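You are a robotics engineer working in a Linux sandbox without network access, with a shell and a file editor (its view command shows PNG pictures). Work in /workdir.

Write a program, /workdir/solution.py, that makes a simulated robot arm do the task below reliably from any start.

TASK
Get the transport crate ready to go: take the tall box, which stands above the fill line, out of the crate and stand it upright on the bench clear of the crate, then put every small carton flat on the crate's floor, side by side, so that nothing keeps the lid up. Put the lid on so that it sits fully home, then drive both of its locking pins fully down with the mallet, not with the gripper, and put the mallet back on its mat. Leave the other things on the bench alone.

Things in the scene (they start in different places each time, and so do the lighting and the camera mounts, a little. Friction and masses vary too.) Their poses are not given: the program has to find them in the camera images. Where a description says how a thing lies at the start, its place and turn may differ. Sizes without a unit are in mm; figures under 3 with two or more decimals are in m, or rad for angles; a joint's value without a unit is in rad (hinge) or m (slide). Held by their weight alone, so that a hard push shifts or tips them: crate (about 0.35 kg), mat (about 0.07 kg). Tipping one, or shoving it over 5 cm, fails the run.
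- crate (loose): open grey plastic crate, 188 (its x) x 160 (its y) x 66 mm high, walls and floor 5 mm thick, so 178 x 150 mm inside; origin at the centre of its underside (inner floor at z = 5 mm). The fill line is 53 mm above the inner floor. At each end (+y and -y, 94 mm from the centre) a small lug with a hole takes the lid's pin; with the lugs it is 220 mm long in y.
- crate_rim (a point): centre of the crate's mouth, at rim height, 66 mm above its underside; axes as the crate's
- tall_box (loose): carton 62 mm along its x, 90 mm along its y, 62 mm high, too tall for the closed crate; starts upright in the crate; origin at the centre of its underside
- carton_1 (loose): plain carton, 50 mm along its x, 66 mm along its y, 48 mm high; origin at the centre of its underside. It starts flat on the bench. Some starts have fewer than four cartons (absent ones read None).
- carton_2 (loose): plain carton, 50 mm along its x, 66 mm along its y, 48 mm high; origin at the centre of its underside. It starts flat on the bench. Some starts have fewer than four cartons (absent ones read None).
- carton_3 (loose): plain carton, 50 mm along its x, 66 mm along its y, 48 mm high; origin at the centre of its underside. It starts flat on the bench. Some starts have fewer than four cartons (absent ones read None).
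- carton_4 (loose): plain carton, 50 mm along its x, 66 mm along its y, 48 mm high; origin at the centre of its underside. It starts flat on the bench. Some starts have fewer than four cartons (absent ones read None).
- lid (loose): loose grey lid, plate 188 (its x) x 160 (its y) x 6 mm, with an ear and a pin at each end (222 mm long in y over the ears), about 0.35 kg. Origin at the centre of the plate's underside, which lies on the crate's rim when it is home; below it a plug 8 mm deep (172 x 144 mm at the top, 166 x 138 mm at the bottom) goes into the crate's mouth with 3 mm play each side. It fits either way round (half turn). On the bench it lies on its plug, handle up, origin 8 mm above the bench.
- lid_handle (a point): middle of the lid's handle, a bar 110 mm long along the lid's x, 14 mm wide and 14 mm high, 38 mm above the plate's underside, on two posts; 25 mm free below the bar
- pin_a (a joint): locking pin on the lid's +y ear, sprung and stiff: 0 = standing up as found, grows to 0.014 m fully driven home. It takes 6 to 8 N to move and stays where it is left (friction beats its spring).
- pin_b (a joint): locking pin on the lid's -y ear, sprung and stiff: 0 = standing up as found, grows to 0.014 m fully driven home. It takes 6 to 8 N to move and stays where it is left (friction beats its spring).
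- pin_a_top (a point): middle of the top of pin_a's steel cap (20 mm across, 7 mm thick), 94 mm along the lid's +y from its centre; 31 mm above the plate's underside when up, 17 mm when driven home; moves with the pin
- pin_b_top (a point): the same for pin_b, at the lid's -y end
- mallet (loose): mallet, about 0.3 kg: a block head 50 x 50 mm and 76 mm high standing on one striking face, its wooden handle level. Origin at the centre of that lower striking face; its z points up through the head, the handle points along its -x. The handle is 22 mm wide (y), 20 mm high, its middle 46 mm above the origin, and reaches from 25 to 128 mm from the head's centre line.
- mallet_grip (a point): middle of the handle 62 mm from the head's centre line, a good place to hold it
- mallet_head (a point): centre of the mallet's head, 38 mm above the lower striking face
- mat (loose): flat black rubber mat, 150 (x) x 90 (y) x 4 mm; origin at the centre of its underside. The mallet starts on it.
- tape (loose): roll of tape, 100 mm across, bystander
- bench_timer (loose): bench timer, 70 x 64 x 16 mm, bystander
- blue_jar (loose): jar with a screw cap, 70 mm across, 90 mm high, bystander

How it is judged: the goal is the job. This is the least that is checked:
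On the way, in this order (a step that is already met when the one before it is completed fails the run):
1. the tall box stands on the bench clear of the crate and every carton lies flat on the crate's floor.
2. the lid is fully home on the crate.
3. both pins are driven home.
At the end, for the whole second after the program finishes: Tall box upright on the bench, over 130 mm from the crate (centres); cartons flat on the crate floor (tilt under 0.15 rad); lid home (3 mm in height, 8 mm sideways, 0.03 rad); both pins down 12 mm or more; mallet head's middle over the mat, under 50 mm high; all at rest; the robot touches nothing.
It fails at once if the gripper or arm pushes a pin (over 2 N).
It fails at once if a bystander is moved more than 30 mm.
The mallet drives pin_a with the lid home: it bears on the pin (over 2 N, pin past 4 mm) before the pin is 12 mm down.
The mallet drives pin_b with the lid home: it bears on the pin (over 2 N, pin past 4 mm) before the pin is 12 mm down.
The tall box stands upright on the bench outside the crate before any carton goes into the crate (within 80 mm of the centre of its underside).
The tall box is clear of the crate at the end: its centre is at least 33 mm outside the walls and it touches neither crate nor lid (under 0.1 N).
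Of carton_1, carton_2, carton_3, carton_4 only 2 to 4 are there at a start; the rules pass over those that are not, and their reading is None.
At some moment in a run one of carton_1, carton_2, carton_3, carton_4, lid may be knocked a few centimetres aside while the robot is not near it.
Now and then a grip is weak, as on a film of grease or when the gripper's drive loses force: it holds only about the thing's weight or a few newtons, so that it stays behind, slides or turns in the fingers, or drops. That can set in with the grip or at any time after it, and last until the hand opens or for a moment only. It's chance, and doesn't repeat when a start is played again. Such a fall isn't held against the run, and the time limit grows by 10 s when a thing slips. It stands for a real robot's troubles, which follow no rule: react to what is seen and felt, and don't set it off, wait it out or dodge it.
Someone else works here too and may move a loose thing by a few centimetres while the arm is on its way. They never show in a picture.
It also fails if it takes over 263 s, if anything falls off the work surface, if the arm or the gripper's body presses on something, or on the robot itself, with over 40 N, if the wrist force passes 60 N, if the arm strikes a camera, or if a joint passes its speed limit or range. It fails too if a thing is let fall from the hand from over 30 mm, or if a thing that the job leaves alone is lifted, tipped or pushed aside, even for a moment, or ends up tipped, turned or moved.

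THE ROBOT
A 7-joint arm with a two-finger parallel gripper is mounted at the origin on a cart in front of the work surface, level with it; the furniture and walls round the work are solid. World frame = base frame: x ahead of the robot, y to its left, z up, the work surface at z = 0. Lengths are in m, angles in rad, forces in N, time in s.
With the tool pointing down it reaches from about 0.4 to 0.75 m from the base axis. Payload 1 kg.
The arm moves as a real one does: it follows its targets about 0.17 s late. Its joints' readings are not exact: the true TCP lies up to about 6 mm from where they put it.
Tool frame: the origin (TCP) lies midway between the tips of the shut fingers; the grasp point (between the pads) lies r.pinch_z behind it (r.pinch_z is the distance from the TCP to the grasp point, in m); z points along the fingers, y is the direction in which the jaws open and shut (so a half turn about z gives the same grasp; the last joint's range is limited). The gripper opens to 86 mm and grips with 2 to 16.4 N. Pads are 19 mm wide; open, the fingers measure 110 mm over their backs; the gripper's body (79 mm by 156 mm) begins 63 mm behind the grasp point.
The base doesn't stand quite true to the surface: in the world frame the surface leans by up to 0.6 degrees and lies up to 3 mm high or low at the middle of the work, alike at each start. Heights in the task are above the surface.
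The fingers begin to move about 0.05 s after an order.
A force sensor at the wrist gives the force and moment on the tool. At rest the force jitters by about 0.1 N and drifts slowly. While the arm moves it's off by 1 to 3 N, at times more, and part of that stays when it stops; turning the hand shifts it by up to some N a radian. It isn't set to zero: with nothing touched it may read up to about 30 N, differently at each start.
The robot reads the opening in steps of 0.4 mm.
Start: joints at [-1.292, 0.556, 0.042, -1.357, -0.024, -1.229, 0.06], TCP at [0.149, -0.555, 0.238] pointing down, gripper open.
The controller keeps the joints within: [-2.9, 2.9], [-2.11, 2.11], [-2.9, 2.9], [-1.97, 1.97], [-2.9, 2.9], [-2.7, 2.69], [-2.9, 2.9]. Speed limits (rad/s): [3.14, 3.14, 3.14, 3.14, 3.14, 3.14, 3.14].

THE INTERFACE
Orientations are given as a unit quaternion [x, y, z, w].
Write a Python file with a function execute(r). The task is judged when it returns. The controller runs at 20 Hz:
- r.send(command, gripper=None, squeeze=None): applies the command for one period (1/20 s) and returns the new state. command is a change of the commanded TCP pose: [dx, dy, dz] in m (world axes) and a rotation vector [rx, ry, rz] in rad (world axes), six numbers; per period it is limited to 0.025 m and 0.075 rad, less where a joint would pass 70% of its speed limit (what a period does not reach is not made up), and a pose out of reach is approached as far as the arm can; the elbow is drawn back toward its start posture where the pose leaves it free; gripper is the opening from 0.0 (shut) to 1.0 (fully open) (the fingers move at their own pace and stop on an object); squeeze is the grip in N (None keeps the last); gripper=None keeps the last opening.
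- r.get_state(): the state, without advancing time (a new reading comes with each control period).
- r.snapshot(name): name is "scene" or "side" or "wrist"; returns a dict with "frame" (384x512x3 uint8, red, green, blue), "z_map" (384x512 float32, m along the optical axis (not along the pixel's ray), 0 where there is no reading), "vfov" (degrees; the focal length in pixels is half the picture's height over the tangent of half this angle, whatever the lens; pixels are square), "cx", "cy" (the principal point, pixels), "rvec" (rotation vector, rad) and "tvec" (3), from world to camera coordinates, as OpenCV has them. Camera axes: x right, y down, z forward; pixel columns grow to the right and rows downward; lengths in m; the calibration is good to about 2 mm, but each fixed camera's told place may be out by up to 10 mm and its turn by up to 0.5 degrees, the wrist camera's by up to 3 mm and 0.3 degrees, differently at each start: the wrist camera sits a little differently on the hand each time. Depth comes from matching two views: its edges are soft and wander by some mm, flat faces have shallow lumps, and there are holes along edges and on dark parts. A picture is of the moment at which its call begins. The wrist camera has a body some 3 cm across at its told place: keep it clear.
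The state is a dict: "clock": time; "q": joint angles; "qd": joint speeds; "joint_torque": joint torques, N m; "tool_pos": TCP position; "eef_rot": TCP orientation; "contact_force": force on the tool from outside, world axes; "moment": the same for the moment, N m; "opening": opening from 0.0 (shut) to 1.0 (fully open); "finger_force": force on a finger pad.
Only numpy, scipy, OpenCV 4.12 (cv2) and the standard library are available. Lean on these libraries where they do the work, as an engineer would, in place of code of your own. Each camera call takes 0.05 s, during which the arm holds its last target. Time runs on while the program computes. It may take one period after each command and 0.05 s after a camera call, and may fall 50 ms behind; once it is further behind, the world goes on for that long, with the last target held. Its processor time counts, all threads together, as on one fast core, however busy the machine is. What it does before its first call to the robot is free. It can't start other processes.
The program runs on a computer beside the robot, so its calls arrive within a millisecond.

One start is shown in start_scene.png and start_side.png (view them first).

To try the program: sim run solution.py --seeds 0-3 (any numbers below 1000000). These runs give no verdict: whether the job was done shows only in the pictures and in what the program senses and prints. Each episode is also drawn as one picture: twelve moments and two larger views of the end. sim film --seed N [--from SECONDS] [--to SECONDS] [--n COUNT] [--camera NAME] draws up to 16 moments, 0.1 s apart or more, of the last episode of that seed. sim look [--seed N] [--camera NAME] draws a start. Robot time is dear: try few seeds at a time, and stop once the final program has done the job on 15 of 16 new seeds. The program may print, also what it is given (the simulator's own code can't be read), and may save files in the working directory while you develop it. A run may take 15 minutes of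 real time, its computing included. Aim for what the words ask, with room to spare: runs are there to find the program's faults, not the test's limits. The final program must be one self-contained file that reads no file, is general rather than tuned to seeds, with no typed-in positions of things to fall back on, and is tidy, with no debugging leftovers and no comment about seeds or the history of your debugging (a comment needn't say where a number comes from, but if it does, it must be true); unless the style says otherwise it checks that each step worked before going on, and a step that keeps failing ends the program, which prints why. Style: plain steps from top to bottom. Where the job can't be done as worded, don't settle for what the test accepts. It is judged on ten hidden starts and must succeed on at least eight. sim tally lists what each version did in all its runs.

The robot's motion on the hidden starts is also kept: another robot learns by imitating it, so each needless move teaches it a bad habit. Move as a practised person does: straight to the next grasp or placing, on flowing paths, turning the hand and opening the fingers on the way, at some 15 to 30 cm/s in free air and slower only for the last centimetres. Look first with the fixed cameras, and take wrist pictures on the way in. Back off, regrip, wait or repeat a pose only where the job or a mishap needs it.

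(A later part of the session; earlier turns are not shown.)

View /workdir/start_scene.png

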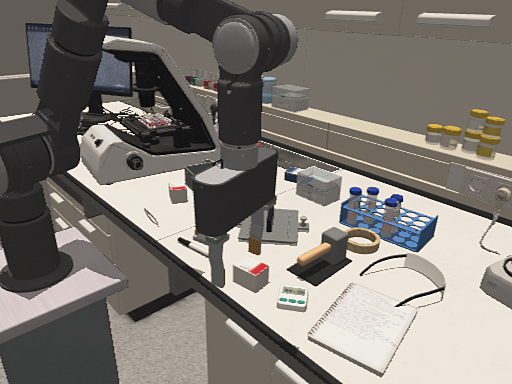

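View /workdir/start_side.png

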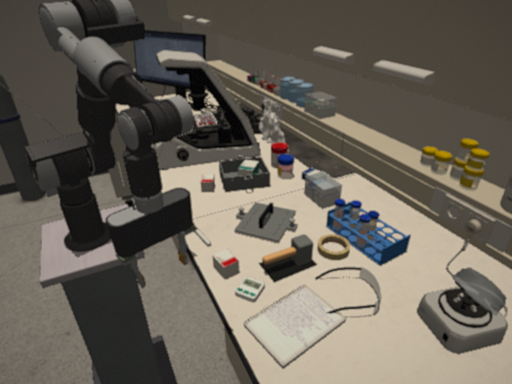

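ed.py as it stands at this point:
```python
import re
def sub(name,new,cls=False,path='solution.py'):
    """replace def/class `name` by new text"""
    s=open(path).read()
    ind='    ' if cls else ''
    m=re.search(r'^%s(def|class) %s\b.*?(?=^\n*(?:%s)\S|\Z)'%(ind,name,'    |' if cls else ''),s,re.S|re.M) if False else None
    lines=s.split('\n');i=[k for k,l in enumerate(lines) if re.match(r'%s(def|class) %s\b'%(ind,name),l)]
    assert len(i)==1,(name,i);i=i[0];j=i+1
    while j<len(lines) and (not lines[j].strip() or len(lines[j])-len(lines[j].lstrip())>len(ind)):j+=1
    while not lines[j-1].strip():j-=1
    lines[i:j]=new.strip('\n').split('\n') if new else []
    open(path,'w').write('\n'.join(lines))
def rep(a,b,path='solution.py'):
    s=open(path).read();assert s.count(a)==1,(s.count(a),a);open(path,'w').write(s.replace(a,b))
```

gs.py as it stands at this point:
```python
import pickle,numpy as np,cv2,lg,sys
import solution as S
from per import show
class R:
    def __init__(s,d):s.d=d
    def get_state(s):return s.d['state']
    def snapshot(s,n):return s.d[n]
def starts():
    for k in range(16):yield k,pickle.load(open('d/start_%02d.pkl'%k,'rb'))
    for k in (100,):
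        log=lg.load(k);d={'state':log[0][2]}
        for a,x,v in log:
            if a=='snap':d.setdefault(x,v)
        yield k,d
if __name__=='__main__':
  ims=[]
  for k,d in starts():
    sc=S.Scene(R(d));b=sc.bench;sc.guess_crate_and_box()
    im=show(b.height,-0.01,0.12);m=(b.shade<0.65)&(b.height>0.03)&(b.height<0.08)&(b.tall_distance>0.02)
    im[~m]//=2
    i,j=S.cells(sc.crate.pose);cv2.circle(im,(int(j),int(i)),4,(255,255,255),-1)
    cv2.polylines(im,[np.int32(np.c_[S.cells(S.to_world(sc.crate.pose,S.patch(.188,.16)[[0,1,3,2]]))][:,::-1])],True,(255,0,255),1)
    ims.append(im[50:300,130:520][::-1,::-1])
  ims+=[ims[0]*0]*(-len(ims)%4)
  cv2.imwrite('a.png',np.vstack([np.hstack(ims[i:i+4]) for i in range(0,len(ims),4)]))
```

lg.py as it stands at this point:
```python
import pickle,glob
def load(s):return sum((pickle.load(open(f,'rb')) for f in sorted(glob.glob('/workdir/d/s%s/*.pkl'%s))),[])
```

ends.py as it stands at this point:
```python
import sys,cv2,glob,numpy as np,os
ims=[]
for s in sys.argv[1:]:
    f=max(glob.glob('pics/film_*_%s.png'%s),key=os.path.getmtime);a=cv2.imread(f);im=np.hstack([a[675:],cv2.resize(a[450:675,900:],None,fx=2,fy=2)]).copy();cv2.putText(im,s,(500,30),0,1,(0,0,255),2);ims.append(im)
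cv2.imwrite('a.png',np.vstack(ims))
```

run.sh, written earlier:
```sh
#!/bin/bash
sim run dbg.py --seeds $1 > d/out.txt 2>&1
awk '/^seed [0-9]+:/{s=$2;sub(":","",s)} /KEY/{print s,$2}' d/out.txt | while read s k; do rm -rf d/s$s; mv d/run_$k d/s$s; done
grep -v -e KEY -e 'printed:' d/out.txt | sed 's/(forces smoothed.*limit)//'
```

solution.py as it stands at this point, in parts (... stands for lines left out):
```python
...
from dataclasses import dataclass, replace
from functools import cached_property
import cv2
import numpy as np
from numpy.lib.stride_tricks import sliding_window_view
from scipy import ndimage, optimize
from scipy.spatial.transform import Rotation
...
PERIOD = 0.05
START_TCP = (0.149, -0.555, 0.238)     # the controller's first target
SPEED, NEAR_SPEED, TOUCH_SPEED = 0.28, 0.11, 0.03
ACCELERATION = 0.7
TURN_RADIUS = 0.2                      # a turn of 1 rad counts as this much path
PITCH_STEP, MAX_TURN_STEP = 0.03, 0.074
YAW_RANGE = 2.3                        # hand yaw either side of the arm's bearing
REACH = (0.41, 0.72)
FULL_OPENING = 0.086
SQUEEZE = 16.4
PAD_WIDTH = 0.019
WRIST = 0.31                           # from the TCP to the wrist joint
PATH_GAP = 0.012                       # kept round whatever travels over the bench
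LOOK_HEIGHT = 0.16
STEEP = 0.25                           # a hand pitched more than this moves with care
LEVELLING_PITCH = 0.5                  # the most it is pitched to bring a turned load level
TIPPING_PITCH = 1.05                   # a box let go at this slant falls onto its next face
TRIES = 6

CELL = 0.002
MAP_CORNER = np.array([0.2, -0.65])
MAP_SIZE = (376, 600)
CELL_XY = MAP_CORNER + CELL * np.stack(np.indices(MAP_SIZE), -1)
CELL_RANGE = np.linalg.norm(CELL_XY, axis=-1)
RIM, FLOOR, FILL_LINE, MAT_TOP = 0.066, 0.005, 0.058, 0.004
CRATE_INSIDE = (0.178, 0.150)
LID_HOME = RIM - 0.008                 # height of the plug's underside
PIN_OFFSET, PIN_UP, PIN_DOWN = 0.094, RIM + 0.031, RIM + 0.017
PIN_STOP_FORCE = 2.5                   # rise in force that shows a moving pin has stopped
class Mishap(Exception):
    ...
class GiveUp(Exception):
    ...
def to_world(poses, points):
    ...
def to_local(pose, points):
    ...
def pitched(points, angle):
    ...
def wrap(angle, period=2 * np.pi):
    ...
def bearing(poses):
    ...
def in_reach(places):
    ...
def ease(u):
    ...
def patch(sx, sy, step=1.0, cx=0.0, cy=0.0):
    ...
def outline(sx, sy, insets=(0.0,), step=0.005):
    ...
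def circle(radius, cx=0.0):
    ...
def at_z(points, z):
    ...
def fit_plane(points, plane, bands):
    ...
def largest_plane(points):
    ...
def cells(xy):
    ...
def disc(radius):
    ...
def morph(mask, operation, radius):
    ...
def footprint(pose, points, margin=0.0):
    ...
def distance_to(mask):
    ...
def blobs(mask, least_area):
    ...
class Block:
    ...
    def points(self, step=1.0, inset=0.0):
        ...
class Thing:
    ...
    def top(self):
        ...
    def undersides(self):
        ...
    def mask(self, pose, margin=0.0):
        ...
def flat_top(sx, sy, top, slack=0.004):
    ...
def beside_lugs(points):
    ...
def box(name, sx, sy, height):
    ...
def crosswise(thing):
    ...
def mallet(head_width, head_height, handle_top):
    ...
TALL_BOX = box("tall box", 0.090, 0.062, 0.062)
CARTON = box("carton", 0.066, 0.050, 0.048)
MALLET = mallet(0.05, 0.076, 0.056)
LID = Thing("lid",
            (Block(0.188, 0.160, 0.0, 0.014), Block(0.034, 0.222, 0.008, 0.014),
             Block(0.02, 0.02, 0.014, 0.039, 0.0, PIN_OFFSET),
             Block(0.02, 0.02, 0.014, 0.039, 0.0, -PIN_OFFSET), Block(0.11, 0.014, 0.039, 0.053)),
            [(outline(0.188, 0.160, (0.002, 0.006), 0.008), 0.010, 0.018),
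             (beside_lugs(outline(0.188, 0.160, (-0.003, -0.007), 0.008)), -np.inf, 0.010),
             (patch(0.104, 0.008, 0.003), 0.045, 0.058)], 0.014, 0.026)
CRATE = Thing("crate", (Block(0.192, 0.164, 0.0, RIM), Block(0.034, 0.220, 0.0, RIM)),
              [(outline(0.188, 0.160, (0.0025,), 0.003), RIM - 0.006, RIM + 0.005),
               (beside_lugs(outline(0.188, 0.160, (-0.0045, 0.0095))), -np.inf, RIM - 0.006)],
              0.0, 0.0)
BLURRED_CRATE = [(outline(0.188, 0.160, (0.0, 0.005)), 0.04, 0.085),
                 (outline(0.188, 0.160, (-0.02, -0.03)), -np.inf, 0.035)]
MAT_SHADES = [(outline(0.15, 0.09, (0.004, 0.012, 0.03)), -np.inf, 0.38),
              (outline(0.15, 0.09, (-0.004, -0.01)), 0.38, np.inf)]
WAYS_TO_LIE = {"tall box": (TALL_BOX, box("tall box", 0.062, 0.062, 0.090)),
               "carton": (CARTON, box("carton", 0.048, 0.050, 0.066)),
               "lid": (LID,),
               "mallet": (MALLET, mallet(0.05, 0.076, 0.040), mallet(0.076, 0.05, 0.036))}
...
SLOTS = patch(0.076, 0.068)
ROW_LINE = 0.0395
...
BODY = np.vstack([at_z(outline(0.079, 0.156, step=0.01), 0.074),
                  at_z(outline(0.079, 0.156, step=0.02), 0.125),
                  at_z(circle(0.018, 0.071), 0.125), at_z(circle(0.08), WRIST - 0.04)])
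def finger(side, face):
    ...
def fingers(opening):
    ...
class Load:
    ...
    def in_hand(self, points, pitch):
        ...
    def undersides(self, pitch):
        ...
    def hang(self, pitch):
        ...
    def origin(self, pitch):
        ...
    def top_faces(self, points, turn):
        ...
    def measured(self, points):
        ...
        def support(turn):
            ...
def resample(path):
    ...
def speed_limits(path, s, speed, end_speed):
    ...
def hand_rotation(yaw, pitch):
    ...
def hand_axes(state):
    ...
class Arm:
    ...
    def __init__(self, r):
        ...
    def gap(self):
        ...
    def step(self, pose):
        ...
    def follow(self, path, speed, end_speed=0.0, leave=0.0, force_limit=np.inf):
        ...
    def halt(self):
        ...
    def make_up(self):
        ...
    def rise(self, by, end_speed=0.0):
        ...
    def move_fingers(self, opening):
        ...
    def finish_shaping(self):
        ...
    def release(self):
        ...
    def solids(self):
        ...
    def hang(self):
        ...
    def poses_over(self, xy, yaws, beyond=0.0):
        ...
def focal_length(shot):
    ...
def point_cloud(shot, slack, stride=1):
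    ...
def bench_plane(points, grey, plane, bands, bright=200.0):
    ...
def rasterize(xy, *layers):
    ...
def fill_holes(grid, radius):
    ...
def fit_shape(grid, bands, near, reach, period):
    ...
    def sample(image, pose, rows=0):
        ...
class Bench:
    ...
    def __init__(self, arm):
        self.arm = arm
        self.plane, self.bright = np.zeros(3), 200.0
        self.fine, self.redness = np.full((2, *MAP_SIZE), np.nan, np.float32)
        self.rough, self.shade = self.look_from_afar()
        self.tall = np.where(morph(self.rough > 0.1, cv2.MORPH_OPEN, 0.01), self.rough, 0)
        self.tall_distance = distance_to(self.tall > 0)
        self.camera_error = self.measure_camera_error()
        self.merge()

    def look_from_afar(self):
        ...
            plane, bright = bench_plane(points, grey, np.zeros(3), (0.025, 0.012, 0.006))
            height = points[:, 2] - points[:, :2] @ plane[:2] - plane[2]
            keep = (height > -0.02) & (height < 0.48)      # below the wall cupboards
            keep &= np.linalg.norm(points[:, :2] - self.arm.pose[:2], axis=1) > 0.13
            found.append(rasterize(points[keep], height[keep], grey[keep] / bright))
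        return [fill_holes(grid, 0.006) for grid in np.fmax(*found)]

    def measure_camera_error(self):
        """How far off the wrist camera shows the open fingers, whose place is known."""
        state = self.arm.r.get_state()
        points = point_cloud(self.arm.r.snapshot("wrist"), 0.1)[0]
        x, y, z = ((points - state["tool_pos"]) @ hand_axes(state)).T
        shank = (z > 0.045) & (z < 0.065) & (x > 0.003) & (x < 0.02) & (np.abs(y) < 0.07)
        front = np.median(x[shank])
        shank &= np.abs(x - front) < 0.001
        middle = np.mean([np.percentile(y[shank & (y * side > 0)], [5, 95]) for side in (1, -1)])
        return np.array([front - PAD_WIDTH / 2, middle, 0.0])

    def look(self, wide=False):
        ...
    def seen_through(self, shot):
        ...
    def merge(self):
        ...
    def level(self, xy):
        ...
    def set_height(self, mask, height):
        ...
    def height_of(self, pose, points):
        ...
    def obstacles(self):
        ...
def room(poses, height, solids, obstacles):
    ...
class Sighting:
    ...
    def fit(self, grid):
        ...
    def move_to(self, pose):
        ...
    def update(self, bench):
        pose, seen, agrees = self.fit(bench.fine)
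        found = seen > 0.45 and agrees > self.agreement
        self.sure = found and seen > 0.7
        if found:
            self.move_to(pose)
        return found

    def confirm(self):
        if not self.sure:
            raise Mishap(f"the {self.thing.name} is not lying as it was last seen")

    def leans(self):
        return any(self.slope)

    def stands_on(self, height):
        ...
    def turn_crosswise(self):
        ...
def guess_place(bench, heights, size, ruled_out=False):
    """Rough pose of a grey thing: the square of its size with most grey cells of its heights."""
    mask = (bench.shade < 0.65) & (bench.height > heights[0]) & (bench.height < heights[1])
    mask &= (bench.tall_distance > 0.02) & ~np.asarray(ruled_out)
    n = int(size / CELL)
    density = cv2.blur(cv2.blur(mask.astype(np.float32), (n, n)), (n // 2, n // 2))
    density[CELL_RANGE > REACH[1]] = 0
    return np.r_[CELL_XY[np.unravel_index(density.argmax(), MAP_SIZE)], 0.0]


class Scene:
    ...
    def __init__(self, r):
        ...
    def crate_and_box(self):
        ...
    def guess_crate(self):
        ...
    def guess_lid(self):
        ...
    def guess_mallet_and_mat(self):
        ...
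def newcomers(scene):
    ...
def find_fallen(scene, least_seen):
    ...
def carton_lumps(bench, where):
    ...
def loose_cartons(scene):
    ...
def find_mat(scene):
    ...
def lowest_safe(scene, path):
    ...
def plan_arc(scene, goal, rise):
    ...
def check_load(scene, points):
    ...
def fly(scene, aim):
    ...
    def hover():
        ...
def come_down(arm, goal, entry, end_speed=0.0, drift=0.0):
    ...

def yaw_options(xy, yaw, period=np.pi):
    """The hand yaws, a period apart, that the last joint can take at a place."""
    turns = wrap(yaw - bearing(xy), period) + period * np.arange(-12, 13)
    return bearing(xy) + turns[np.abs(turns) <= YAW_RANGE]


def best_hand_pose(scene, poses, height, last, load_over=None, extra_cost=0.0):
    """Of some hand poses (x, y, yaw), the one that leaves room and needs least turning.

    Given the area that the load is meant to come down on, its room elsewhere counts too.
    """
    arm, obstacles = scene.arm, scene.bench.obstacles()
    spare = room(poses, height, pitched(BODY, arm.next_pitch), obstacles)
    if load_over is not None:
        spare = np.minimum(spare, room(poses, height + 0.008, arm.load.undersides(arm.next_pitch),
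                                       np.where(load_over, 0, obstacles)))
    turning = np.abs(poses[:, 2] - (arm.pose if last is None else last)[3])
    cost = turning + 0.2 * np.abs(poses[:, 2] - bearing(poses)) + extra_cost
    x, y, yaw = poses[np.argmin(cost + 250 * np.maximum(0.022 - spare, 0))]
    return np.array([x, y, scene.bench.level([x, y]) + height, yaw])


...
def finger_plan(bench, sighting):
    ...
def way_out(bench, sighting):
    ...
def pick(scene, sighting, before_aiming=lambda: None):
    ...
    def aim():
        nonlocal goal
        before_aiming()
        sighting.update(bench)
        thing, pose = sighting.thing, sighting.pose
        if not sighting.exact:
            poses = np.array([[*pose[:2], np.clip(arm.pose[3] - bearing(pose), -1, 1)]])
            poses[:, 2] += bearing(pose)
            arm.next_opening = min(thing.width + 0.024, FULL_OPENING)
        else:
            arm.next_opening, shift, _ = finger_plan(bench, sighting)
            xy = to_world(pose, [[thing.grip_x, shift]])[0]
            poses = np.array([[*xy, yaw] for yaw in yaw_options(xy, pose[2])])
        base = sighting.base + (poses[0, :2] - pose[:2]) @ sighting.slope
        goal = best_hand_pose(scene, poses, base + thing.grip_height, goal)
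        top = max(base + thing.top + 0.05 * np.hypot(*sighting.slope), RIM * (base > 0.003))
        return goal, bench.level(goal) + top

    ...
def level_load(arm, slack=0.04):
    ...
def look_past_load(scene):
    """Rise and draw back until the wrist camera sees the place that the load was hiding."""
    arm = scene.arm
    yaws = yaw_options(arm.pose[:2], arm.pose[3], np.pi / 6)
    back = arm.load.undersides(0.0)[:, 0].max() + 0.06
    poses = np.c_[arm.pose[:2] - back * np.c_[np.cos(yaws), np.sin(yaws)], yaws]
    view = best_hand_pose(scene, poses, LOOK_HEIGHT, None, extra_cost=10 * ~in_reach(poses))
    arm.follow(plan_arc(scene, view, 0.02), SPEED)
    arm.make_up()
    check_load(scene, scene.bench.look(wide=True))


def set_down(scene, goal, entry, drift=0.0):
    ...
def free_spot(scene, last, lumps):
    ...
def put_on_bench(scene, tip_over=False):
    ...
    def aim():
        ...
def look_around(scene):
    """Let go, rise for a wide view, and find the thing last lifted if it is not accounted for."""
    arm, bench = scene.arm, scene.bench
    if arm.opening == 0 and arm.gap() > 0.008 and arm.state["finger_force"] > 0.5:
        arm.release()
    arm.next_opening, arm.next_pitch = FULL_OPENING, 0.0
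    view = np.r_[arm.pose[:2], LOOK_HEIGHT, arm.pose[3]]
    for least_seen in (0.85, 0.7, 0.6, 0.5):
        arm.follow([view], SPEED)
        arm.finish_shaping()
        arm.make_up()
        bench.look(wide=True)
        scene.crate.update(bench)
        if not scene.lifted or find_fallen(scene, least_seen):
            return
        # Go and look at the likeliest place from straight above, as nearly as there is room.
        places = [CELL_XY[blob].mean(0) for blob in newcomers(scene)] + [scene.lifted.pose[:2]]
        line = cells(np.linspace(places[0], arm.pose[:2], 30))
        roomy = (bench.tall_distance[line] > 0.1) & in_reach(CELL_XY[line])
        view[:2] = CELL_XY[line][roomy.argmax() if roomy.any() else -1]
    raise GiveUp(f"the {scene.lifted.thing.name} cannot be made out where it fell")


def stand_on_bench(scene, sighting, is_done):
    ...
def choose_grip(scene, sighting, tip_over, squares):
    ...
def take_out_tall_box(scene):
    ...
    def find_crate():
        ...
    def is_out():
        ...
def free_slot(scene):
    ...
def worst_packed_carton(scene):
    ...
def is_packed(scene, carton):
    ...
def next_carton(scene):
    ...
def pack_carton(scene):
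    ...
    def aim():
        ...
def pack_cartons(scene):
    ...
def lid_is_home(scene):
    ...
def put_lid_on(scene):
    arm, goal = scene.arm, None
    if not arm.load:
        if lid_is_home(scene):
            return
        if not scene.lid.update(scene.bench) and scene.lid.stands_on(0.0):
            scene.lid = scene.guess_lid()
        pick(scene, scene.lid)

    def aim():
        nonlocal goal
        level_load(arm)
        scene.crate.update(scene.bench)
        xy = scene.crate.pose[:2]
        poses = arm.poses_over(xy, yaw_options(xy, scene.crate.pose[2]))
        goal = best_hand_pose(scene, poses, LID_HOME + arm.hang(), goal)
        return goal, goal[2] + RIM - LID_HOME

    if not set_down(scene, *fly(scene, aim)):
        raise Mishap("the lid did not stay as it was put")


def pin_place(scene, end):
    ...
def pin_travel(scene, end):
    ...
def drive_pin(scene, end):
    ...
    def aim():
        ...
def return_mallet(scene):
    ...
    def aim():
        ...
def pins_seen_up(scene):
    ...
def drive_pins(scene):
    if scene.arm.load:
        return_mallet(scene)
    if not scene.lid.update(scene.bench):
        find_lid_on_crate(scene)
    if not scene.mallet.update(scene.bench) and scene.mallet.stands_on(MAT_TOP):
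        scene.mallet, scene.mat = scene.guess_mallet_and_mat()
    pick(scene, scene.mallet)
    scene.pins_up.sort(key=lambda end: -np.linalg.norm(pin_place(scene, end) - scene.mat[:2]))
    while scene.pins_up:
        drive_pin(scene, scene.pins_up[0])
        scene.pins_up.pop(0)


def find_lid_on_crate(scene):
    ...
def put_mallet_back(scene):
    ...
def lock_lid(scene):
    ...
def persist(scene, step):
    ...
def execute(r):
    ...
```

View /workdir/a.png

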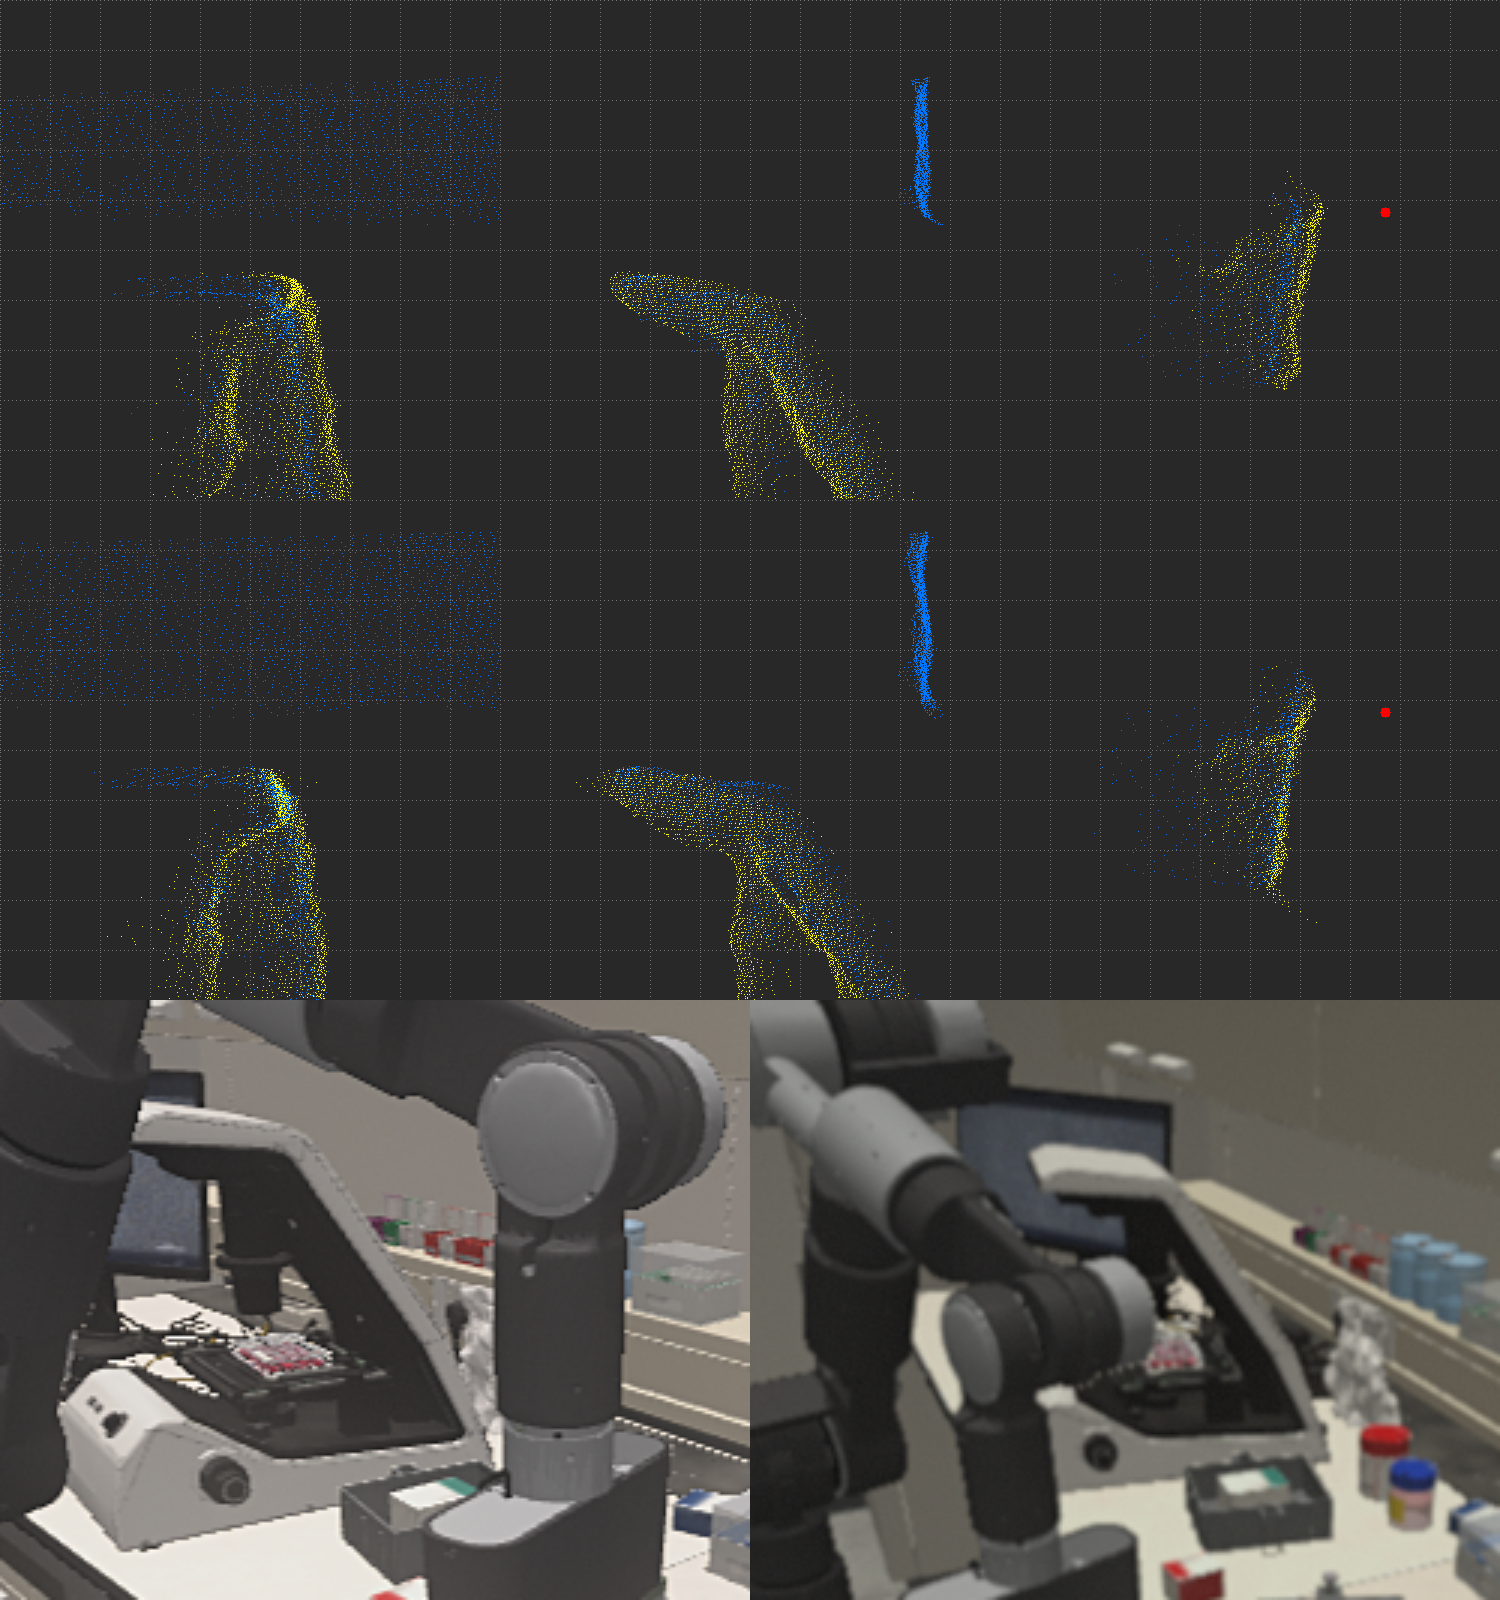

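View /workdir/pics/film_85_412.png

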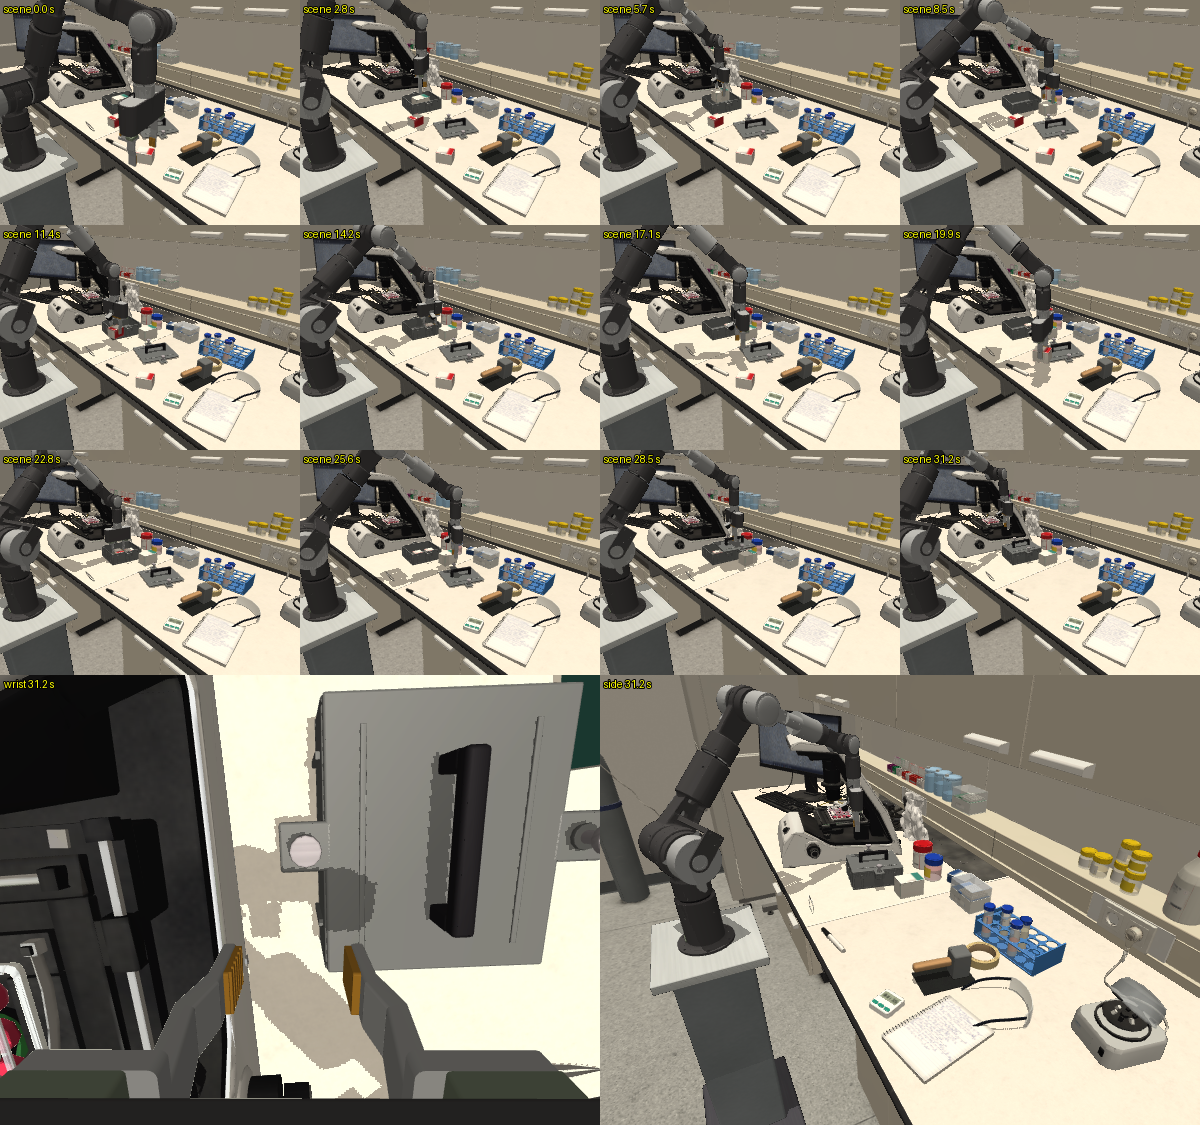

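```bash
cd /workdir && python3 - <<'E'
from ed import rep
rep('''        self.tall = np.where(morph(self.rough > 0.1, cv2.MORPH_OPEN, 0.01), self.rough, 0)
''','''        self.tall = self.find_tall_things()
''')
rep('''    def measure_camera_error(self):
''','''    def find_tall_things(self):
        """Heights of what is too tall to fly over, its gaps closed and stray specks left out."""
        tall = cv2.morphologyEx(np.nan_to_num(self.rough), cv2.MORPH_CLOSE, disc(0.012))
        tall = cv2.morphologyEx(tall, cv2.MORPH_OPEN, disc(0.006))
        return np.where(tall > 0.11, tall, 0)

    def measure_camera_error(self):
''')
rep('''PATH_GAP = 0.012 ''','''SWING_ROOM = 0.1                       # from tall things, for the hand and wrist at any yaw
PATH_GAP = 0.012 ''')
rep("    density[CELL_RANGE > REACH[1]] = 0\n","    density[(CELL_RANGE > REACH[1]) | (bench.tall_distance < SWING_ROOM)] = 0\n")
rep('''def best_hand_pose(''','''def viewpoint(scene, xy):
    """The place nearest to xy on the way there that is in reach and clear of tall things."""
    line = np.linspace(xy[:2], scene.arm.pose[:2], 100)
    roomy = (scene.bench.tall_distance[cells(line)] > SWING_ROOM) & in_reach(line)
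    return line[roomy.argmax() if roomy.any() else -1]


def best_hand_pose(''')
rep('''        line = cells(np.linspace(places[0], arm.pose[:2], 30))
        roomy = (bench.tall_distance[line] > 0.1) & in_reach(CELL_XY[line])
        view[:2] = CELL_XY[line][roomy.argmax() if roomy.any() else -1]
''','''        view[:2] = viewpoint(scene, places[0])
''')
rep('''            poses = np.array([[*pose[:2], np.clip(arm.pose[3] - bearing(pose), -1, 1)]])
            poses[:, 2] += bearing(pose)
''','''            xy = viewpoint(scene, pose)
            poses = np.array([[*xy, bearing(xy) + np.clip(arm.pose[3] - bearing(xy), -1, 1)]])
''')
rep('''    def confirm(self):
''','''    def is_missing(self, bench):
        """The wrist camera has seen its place and it is not there."""
        return not self.update(bench) and bench.is_fine[cells(self.pose)]

    def confirm(self):
''')
rep("if not scene.lid.update(scene.bench) and scene.lid.stands_on(0.0):","if scene.lid.is_missing(scene.bench) and scene.lid.stands_on(0.0):")
rep("if not scene.mallet.update(scene.bench) and scene.mallet.stands_on(MAT_TOP):","if scene.mallet.is_missing(scene.bench) and scene.mallet.stands_on(MAT_TOP):")
rep('''extra_cost=10 * ~in_reach(poses))''','''extra_cost=10 * ~in_reach(poses))''')
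E
cat > tl.py <<'E'
import numpy as np,cv2,lg,glob,re,gs
import solution as S
def recs():
    yield from gs.starts()
    for k in (200,301,412):
        log=lg.load(k);d={'state':log[0][2]}
        for a,x,v in log:
            if a=='snap':d.setdefault(x,v)
        yield k,d
ims=[]
for k,d in recs():
    sc=S.Scene(gs.R(d));b=sc.bench
    im=cv2.applyColorMap(np.clip(b.tall/0.5*255,0,255).astype(np.uint8),cv2.COLORMAP_TURBO);im[b.tall==0]=np.clip(np.nan_to_num(b.rough)[b.tall==0]/0.1*150,0,255).astype(np.uint8)[:,None]
    im[:,S.cells([0,0.34])[1]]=255
    for p,c in ((sc.crate.pose,(255,255,255)),(sc.guess_lid().pose,(0,255,0)),(sc.guess_mallet_and_mat()[1],(0,0,255))):
        i,j=S.cells(p);cv2.circle(im,(int(j),int(i)),5,c,-1)
    ims.append(cv2.resize(im[25:330,50:560][::-1,::-1],None,fx=.9,fy=.9))
cv2.imwrite('a.png',np.vstack([np.hstack(ims[i:i+4]) for i in range(0,len(ims),4)]))
E
python3 tl.py
```

View /workdir/a.png

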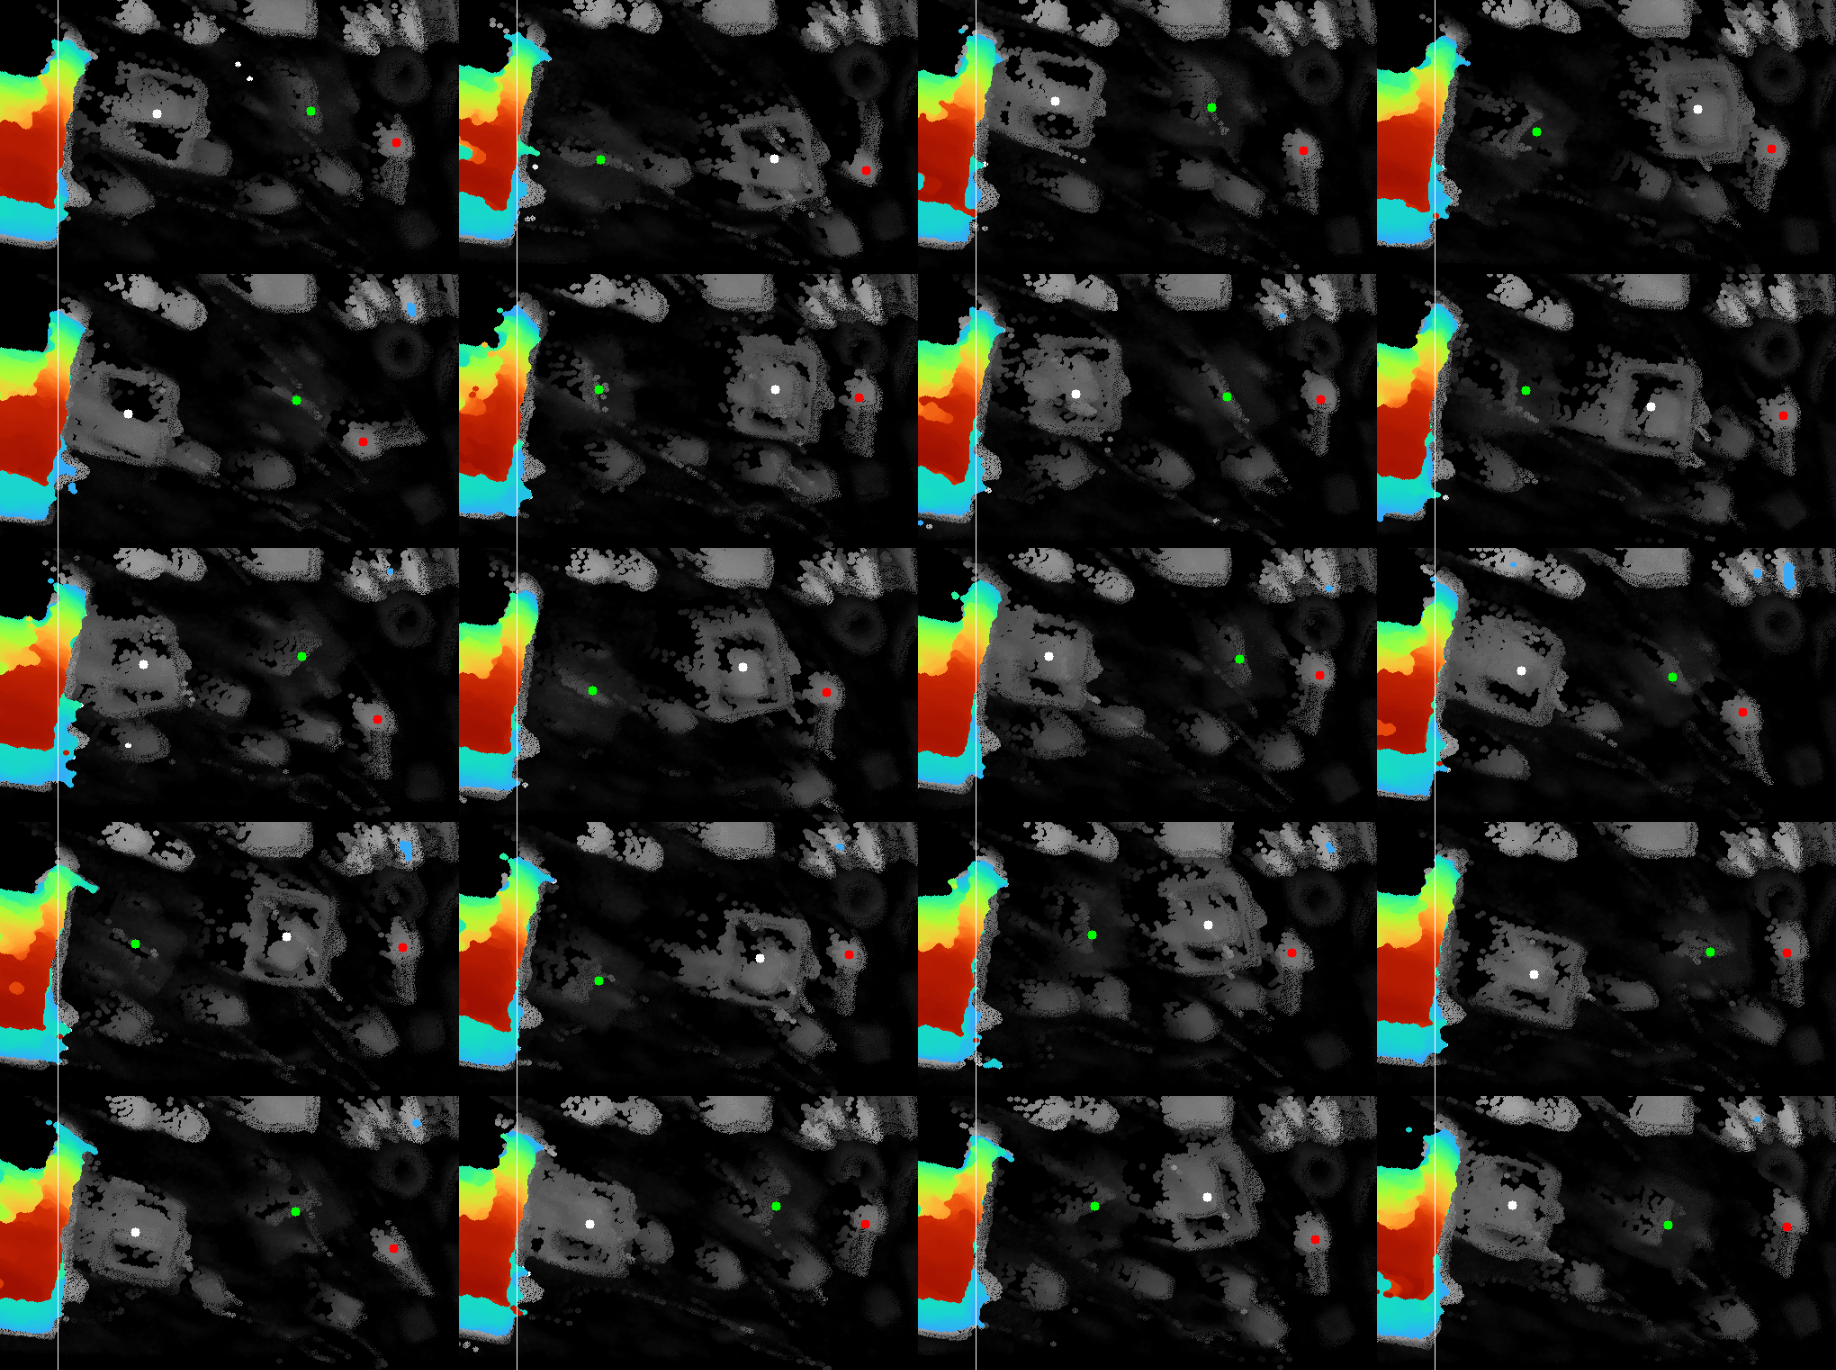

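```bash
cd /workdir && python3 - <<'E'
from ed import rep
rep('''        return np.where(tall > 0.11, tall, 0)
''','''        return tall * np.any(blobs(tall > 0.11, 0.002), axis=0)
''')
E
sed -i 's/^ROOM=False/ROOM=True/' hooks.py; awk 'length>100' solution.py; ./run.sh 412; grep -E "pose" d/s412/log.txt | awk '{print $1,$3,$4,$5,$6,$8}' | awk '$6<0.045'; python3 - <<'E'
import lg,numpy as np
print(max((v['tool_pos'][1],v['tool_pos'].round(3).tolist()) if hasattr(v['tool_pos'],'round') else (v['tool_pos'][1],v['tool_pos']) for k,x,v in lg.load(412) if k=='send'))
E
```

```text
seed 412: ran (48.14 s, 0.19 s of it while the program computed)
  peaks : {'wrist_N': 12.29, 'joint_speed': 0.38}; upsets: ['lid knocked at 13.2 s']
    27.95 SLID lid turn 0.023 [0.0, 0.0, -0.0327] [0.0, 0.0, -0.0053]
    39.31 SLID mallet turn 0.132 [0.041, 0.0, -0.031] [0.0, 0.0, 0.0001]
    39.31 pin 1 travel 0.0155 turn 0.132 [0.5939, 0.2181, 0.1134, 0.6026]
    41.91 pin -1 travel 0.0152 turn 0.162 [0.5714, 0.0437, 0.1155, 0.6026]
    46.71 caps [0.0831, 0.083]
    46.71 Done: tall box out, cartons in, lid home, pins driven, mallet on its mat.
seed 412 drawn, picture: /workdir/pics/film_86_412.png
1 run
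0.00 [0.6165, 0.1683, 0.037, -0.7335] 0.044
0.95 [0.6165, 0.1683, 0.0377, -0.7335] 0.044
1.60 [0.6165, 0.1683, 0.0398, -0.7335] 0.044
2.25 [0.6165, 0.1683, 0.0413, -0.7335] 0.044
34.56 [0.5945, 0.2164, 0.1159, 0.6026] 0.015
35.41 [0.5945, 0.2164, 0.1163, 0.6026] 0.015
36.06 [0.5945, 0.2164, 0.1174, 0.6026] 0.015
36.71 [0.5944, 0.2163, 0.1184, 0.6026] 0.017
37.36 [0.5953, 0.2168, 0.1186, 0.6026] 0.014
37.96 [0.5939, 0.2181, 0.1183, 0.6026] 0.015
(np.float64(0.21943590483222747), [0.597, 0.219, 0.152])
```

```bash
cd /workdir && python3 -c "import solution" && md5sum solution.py && sim run solution.py --seeds 500-503 | sed 's/(forces smoothed.*limit)//'; python3 ends.py 500 501 502 503
```

View /workdir/a.png

```text
802ba0e835d817045fa362213d522339  solution.py
seed 500: ran (55.22 s, 0.07 s of it while the program computed)
  peaks : {'wrist_N': 13.46, 'joint_speed': 0.39}; upsets: ['carton_1 was moved 22 mm at 5.1 s']
  printed:
    Done: tall box out, cartons in, lid home, pins driven, mallet on its mat.
seed 501: ran (63.55 s)
  peaks : {'wrist_N': 12.87, 'joint_speed': 0.37}; upsets: ['lid knocked at 11.8 s']
  printed:
    Done: tall box out, cartons in, lid home, pins driven, mallet on its mat.
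seed 502: ran (56.07 s, 0.12 s of it while the program computed)
  peaks : {'wrist_N': 14.28, 'joint_speed': 0.39}; upsets: ['carton_1 was moved 20 mm at 1.4 s', 'carton_2 knocked at 49.5 s']
  printed:
    Done: tall box out, cartons in, lid home, pins driven, mallet on its mat.
seed 503: ran (55.27 s, 0.07 s of it while the program computed)
  peaks : {'wrist_N': 12.41, 'joint_speed': 0.41}; upsets: ['carton_4 knocked at 49.2 s']
  printed:
    Done: tall box out, cartons in, lid home, pins driven, mallet on its mat.
seed 500 drawn, picture: /workdir/pics/film_90_500.png
seed 501 drawn, picture: /workdir/pics/film_90_501.png
seed 502 drawn, picture: /workdir/pics/film_90_502.png
seed 503 drawn, picture: /workdir/pics/film_90_503.png
4 run
```

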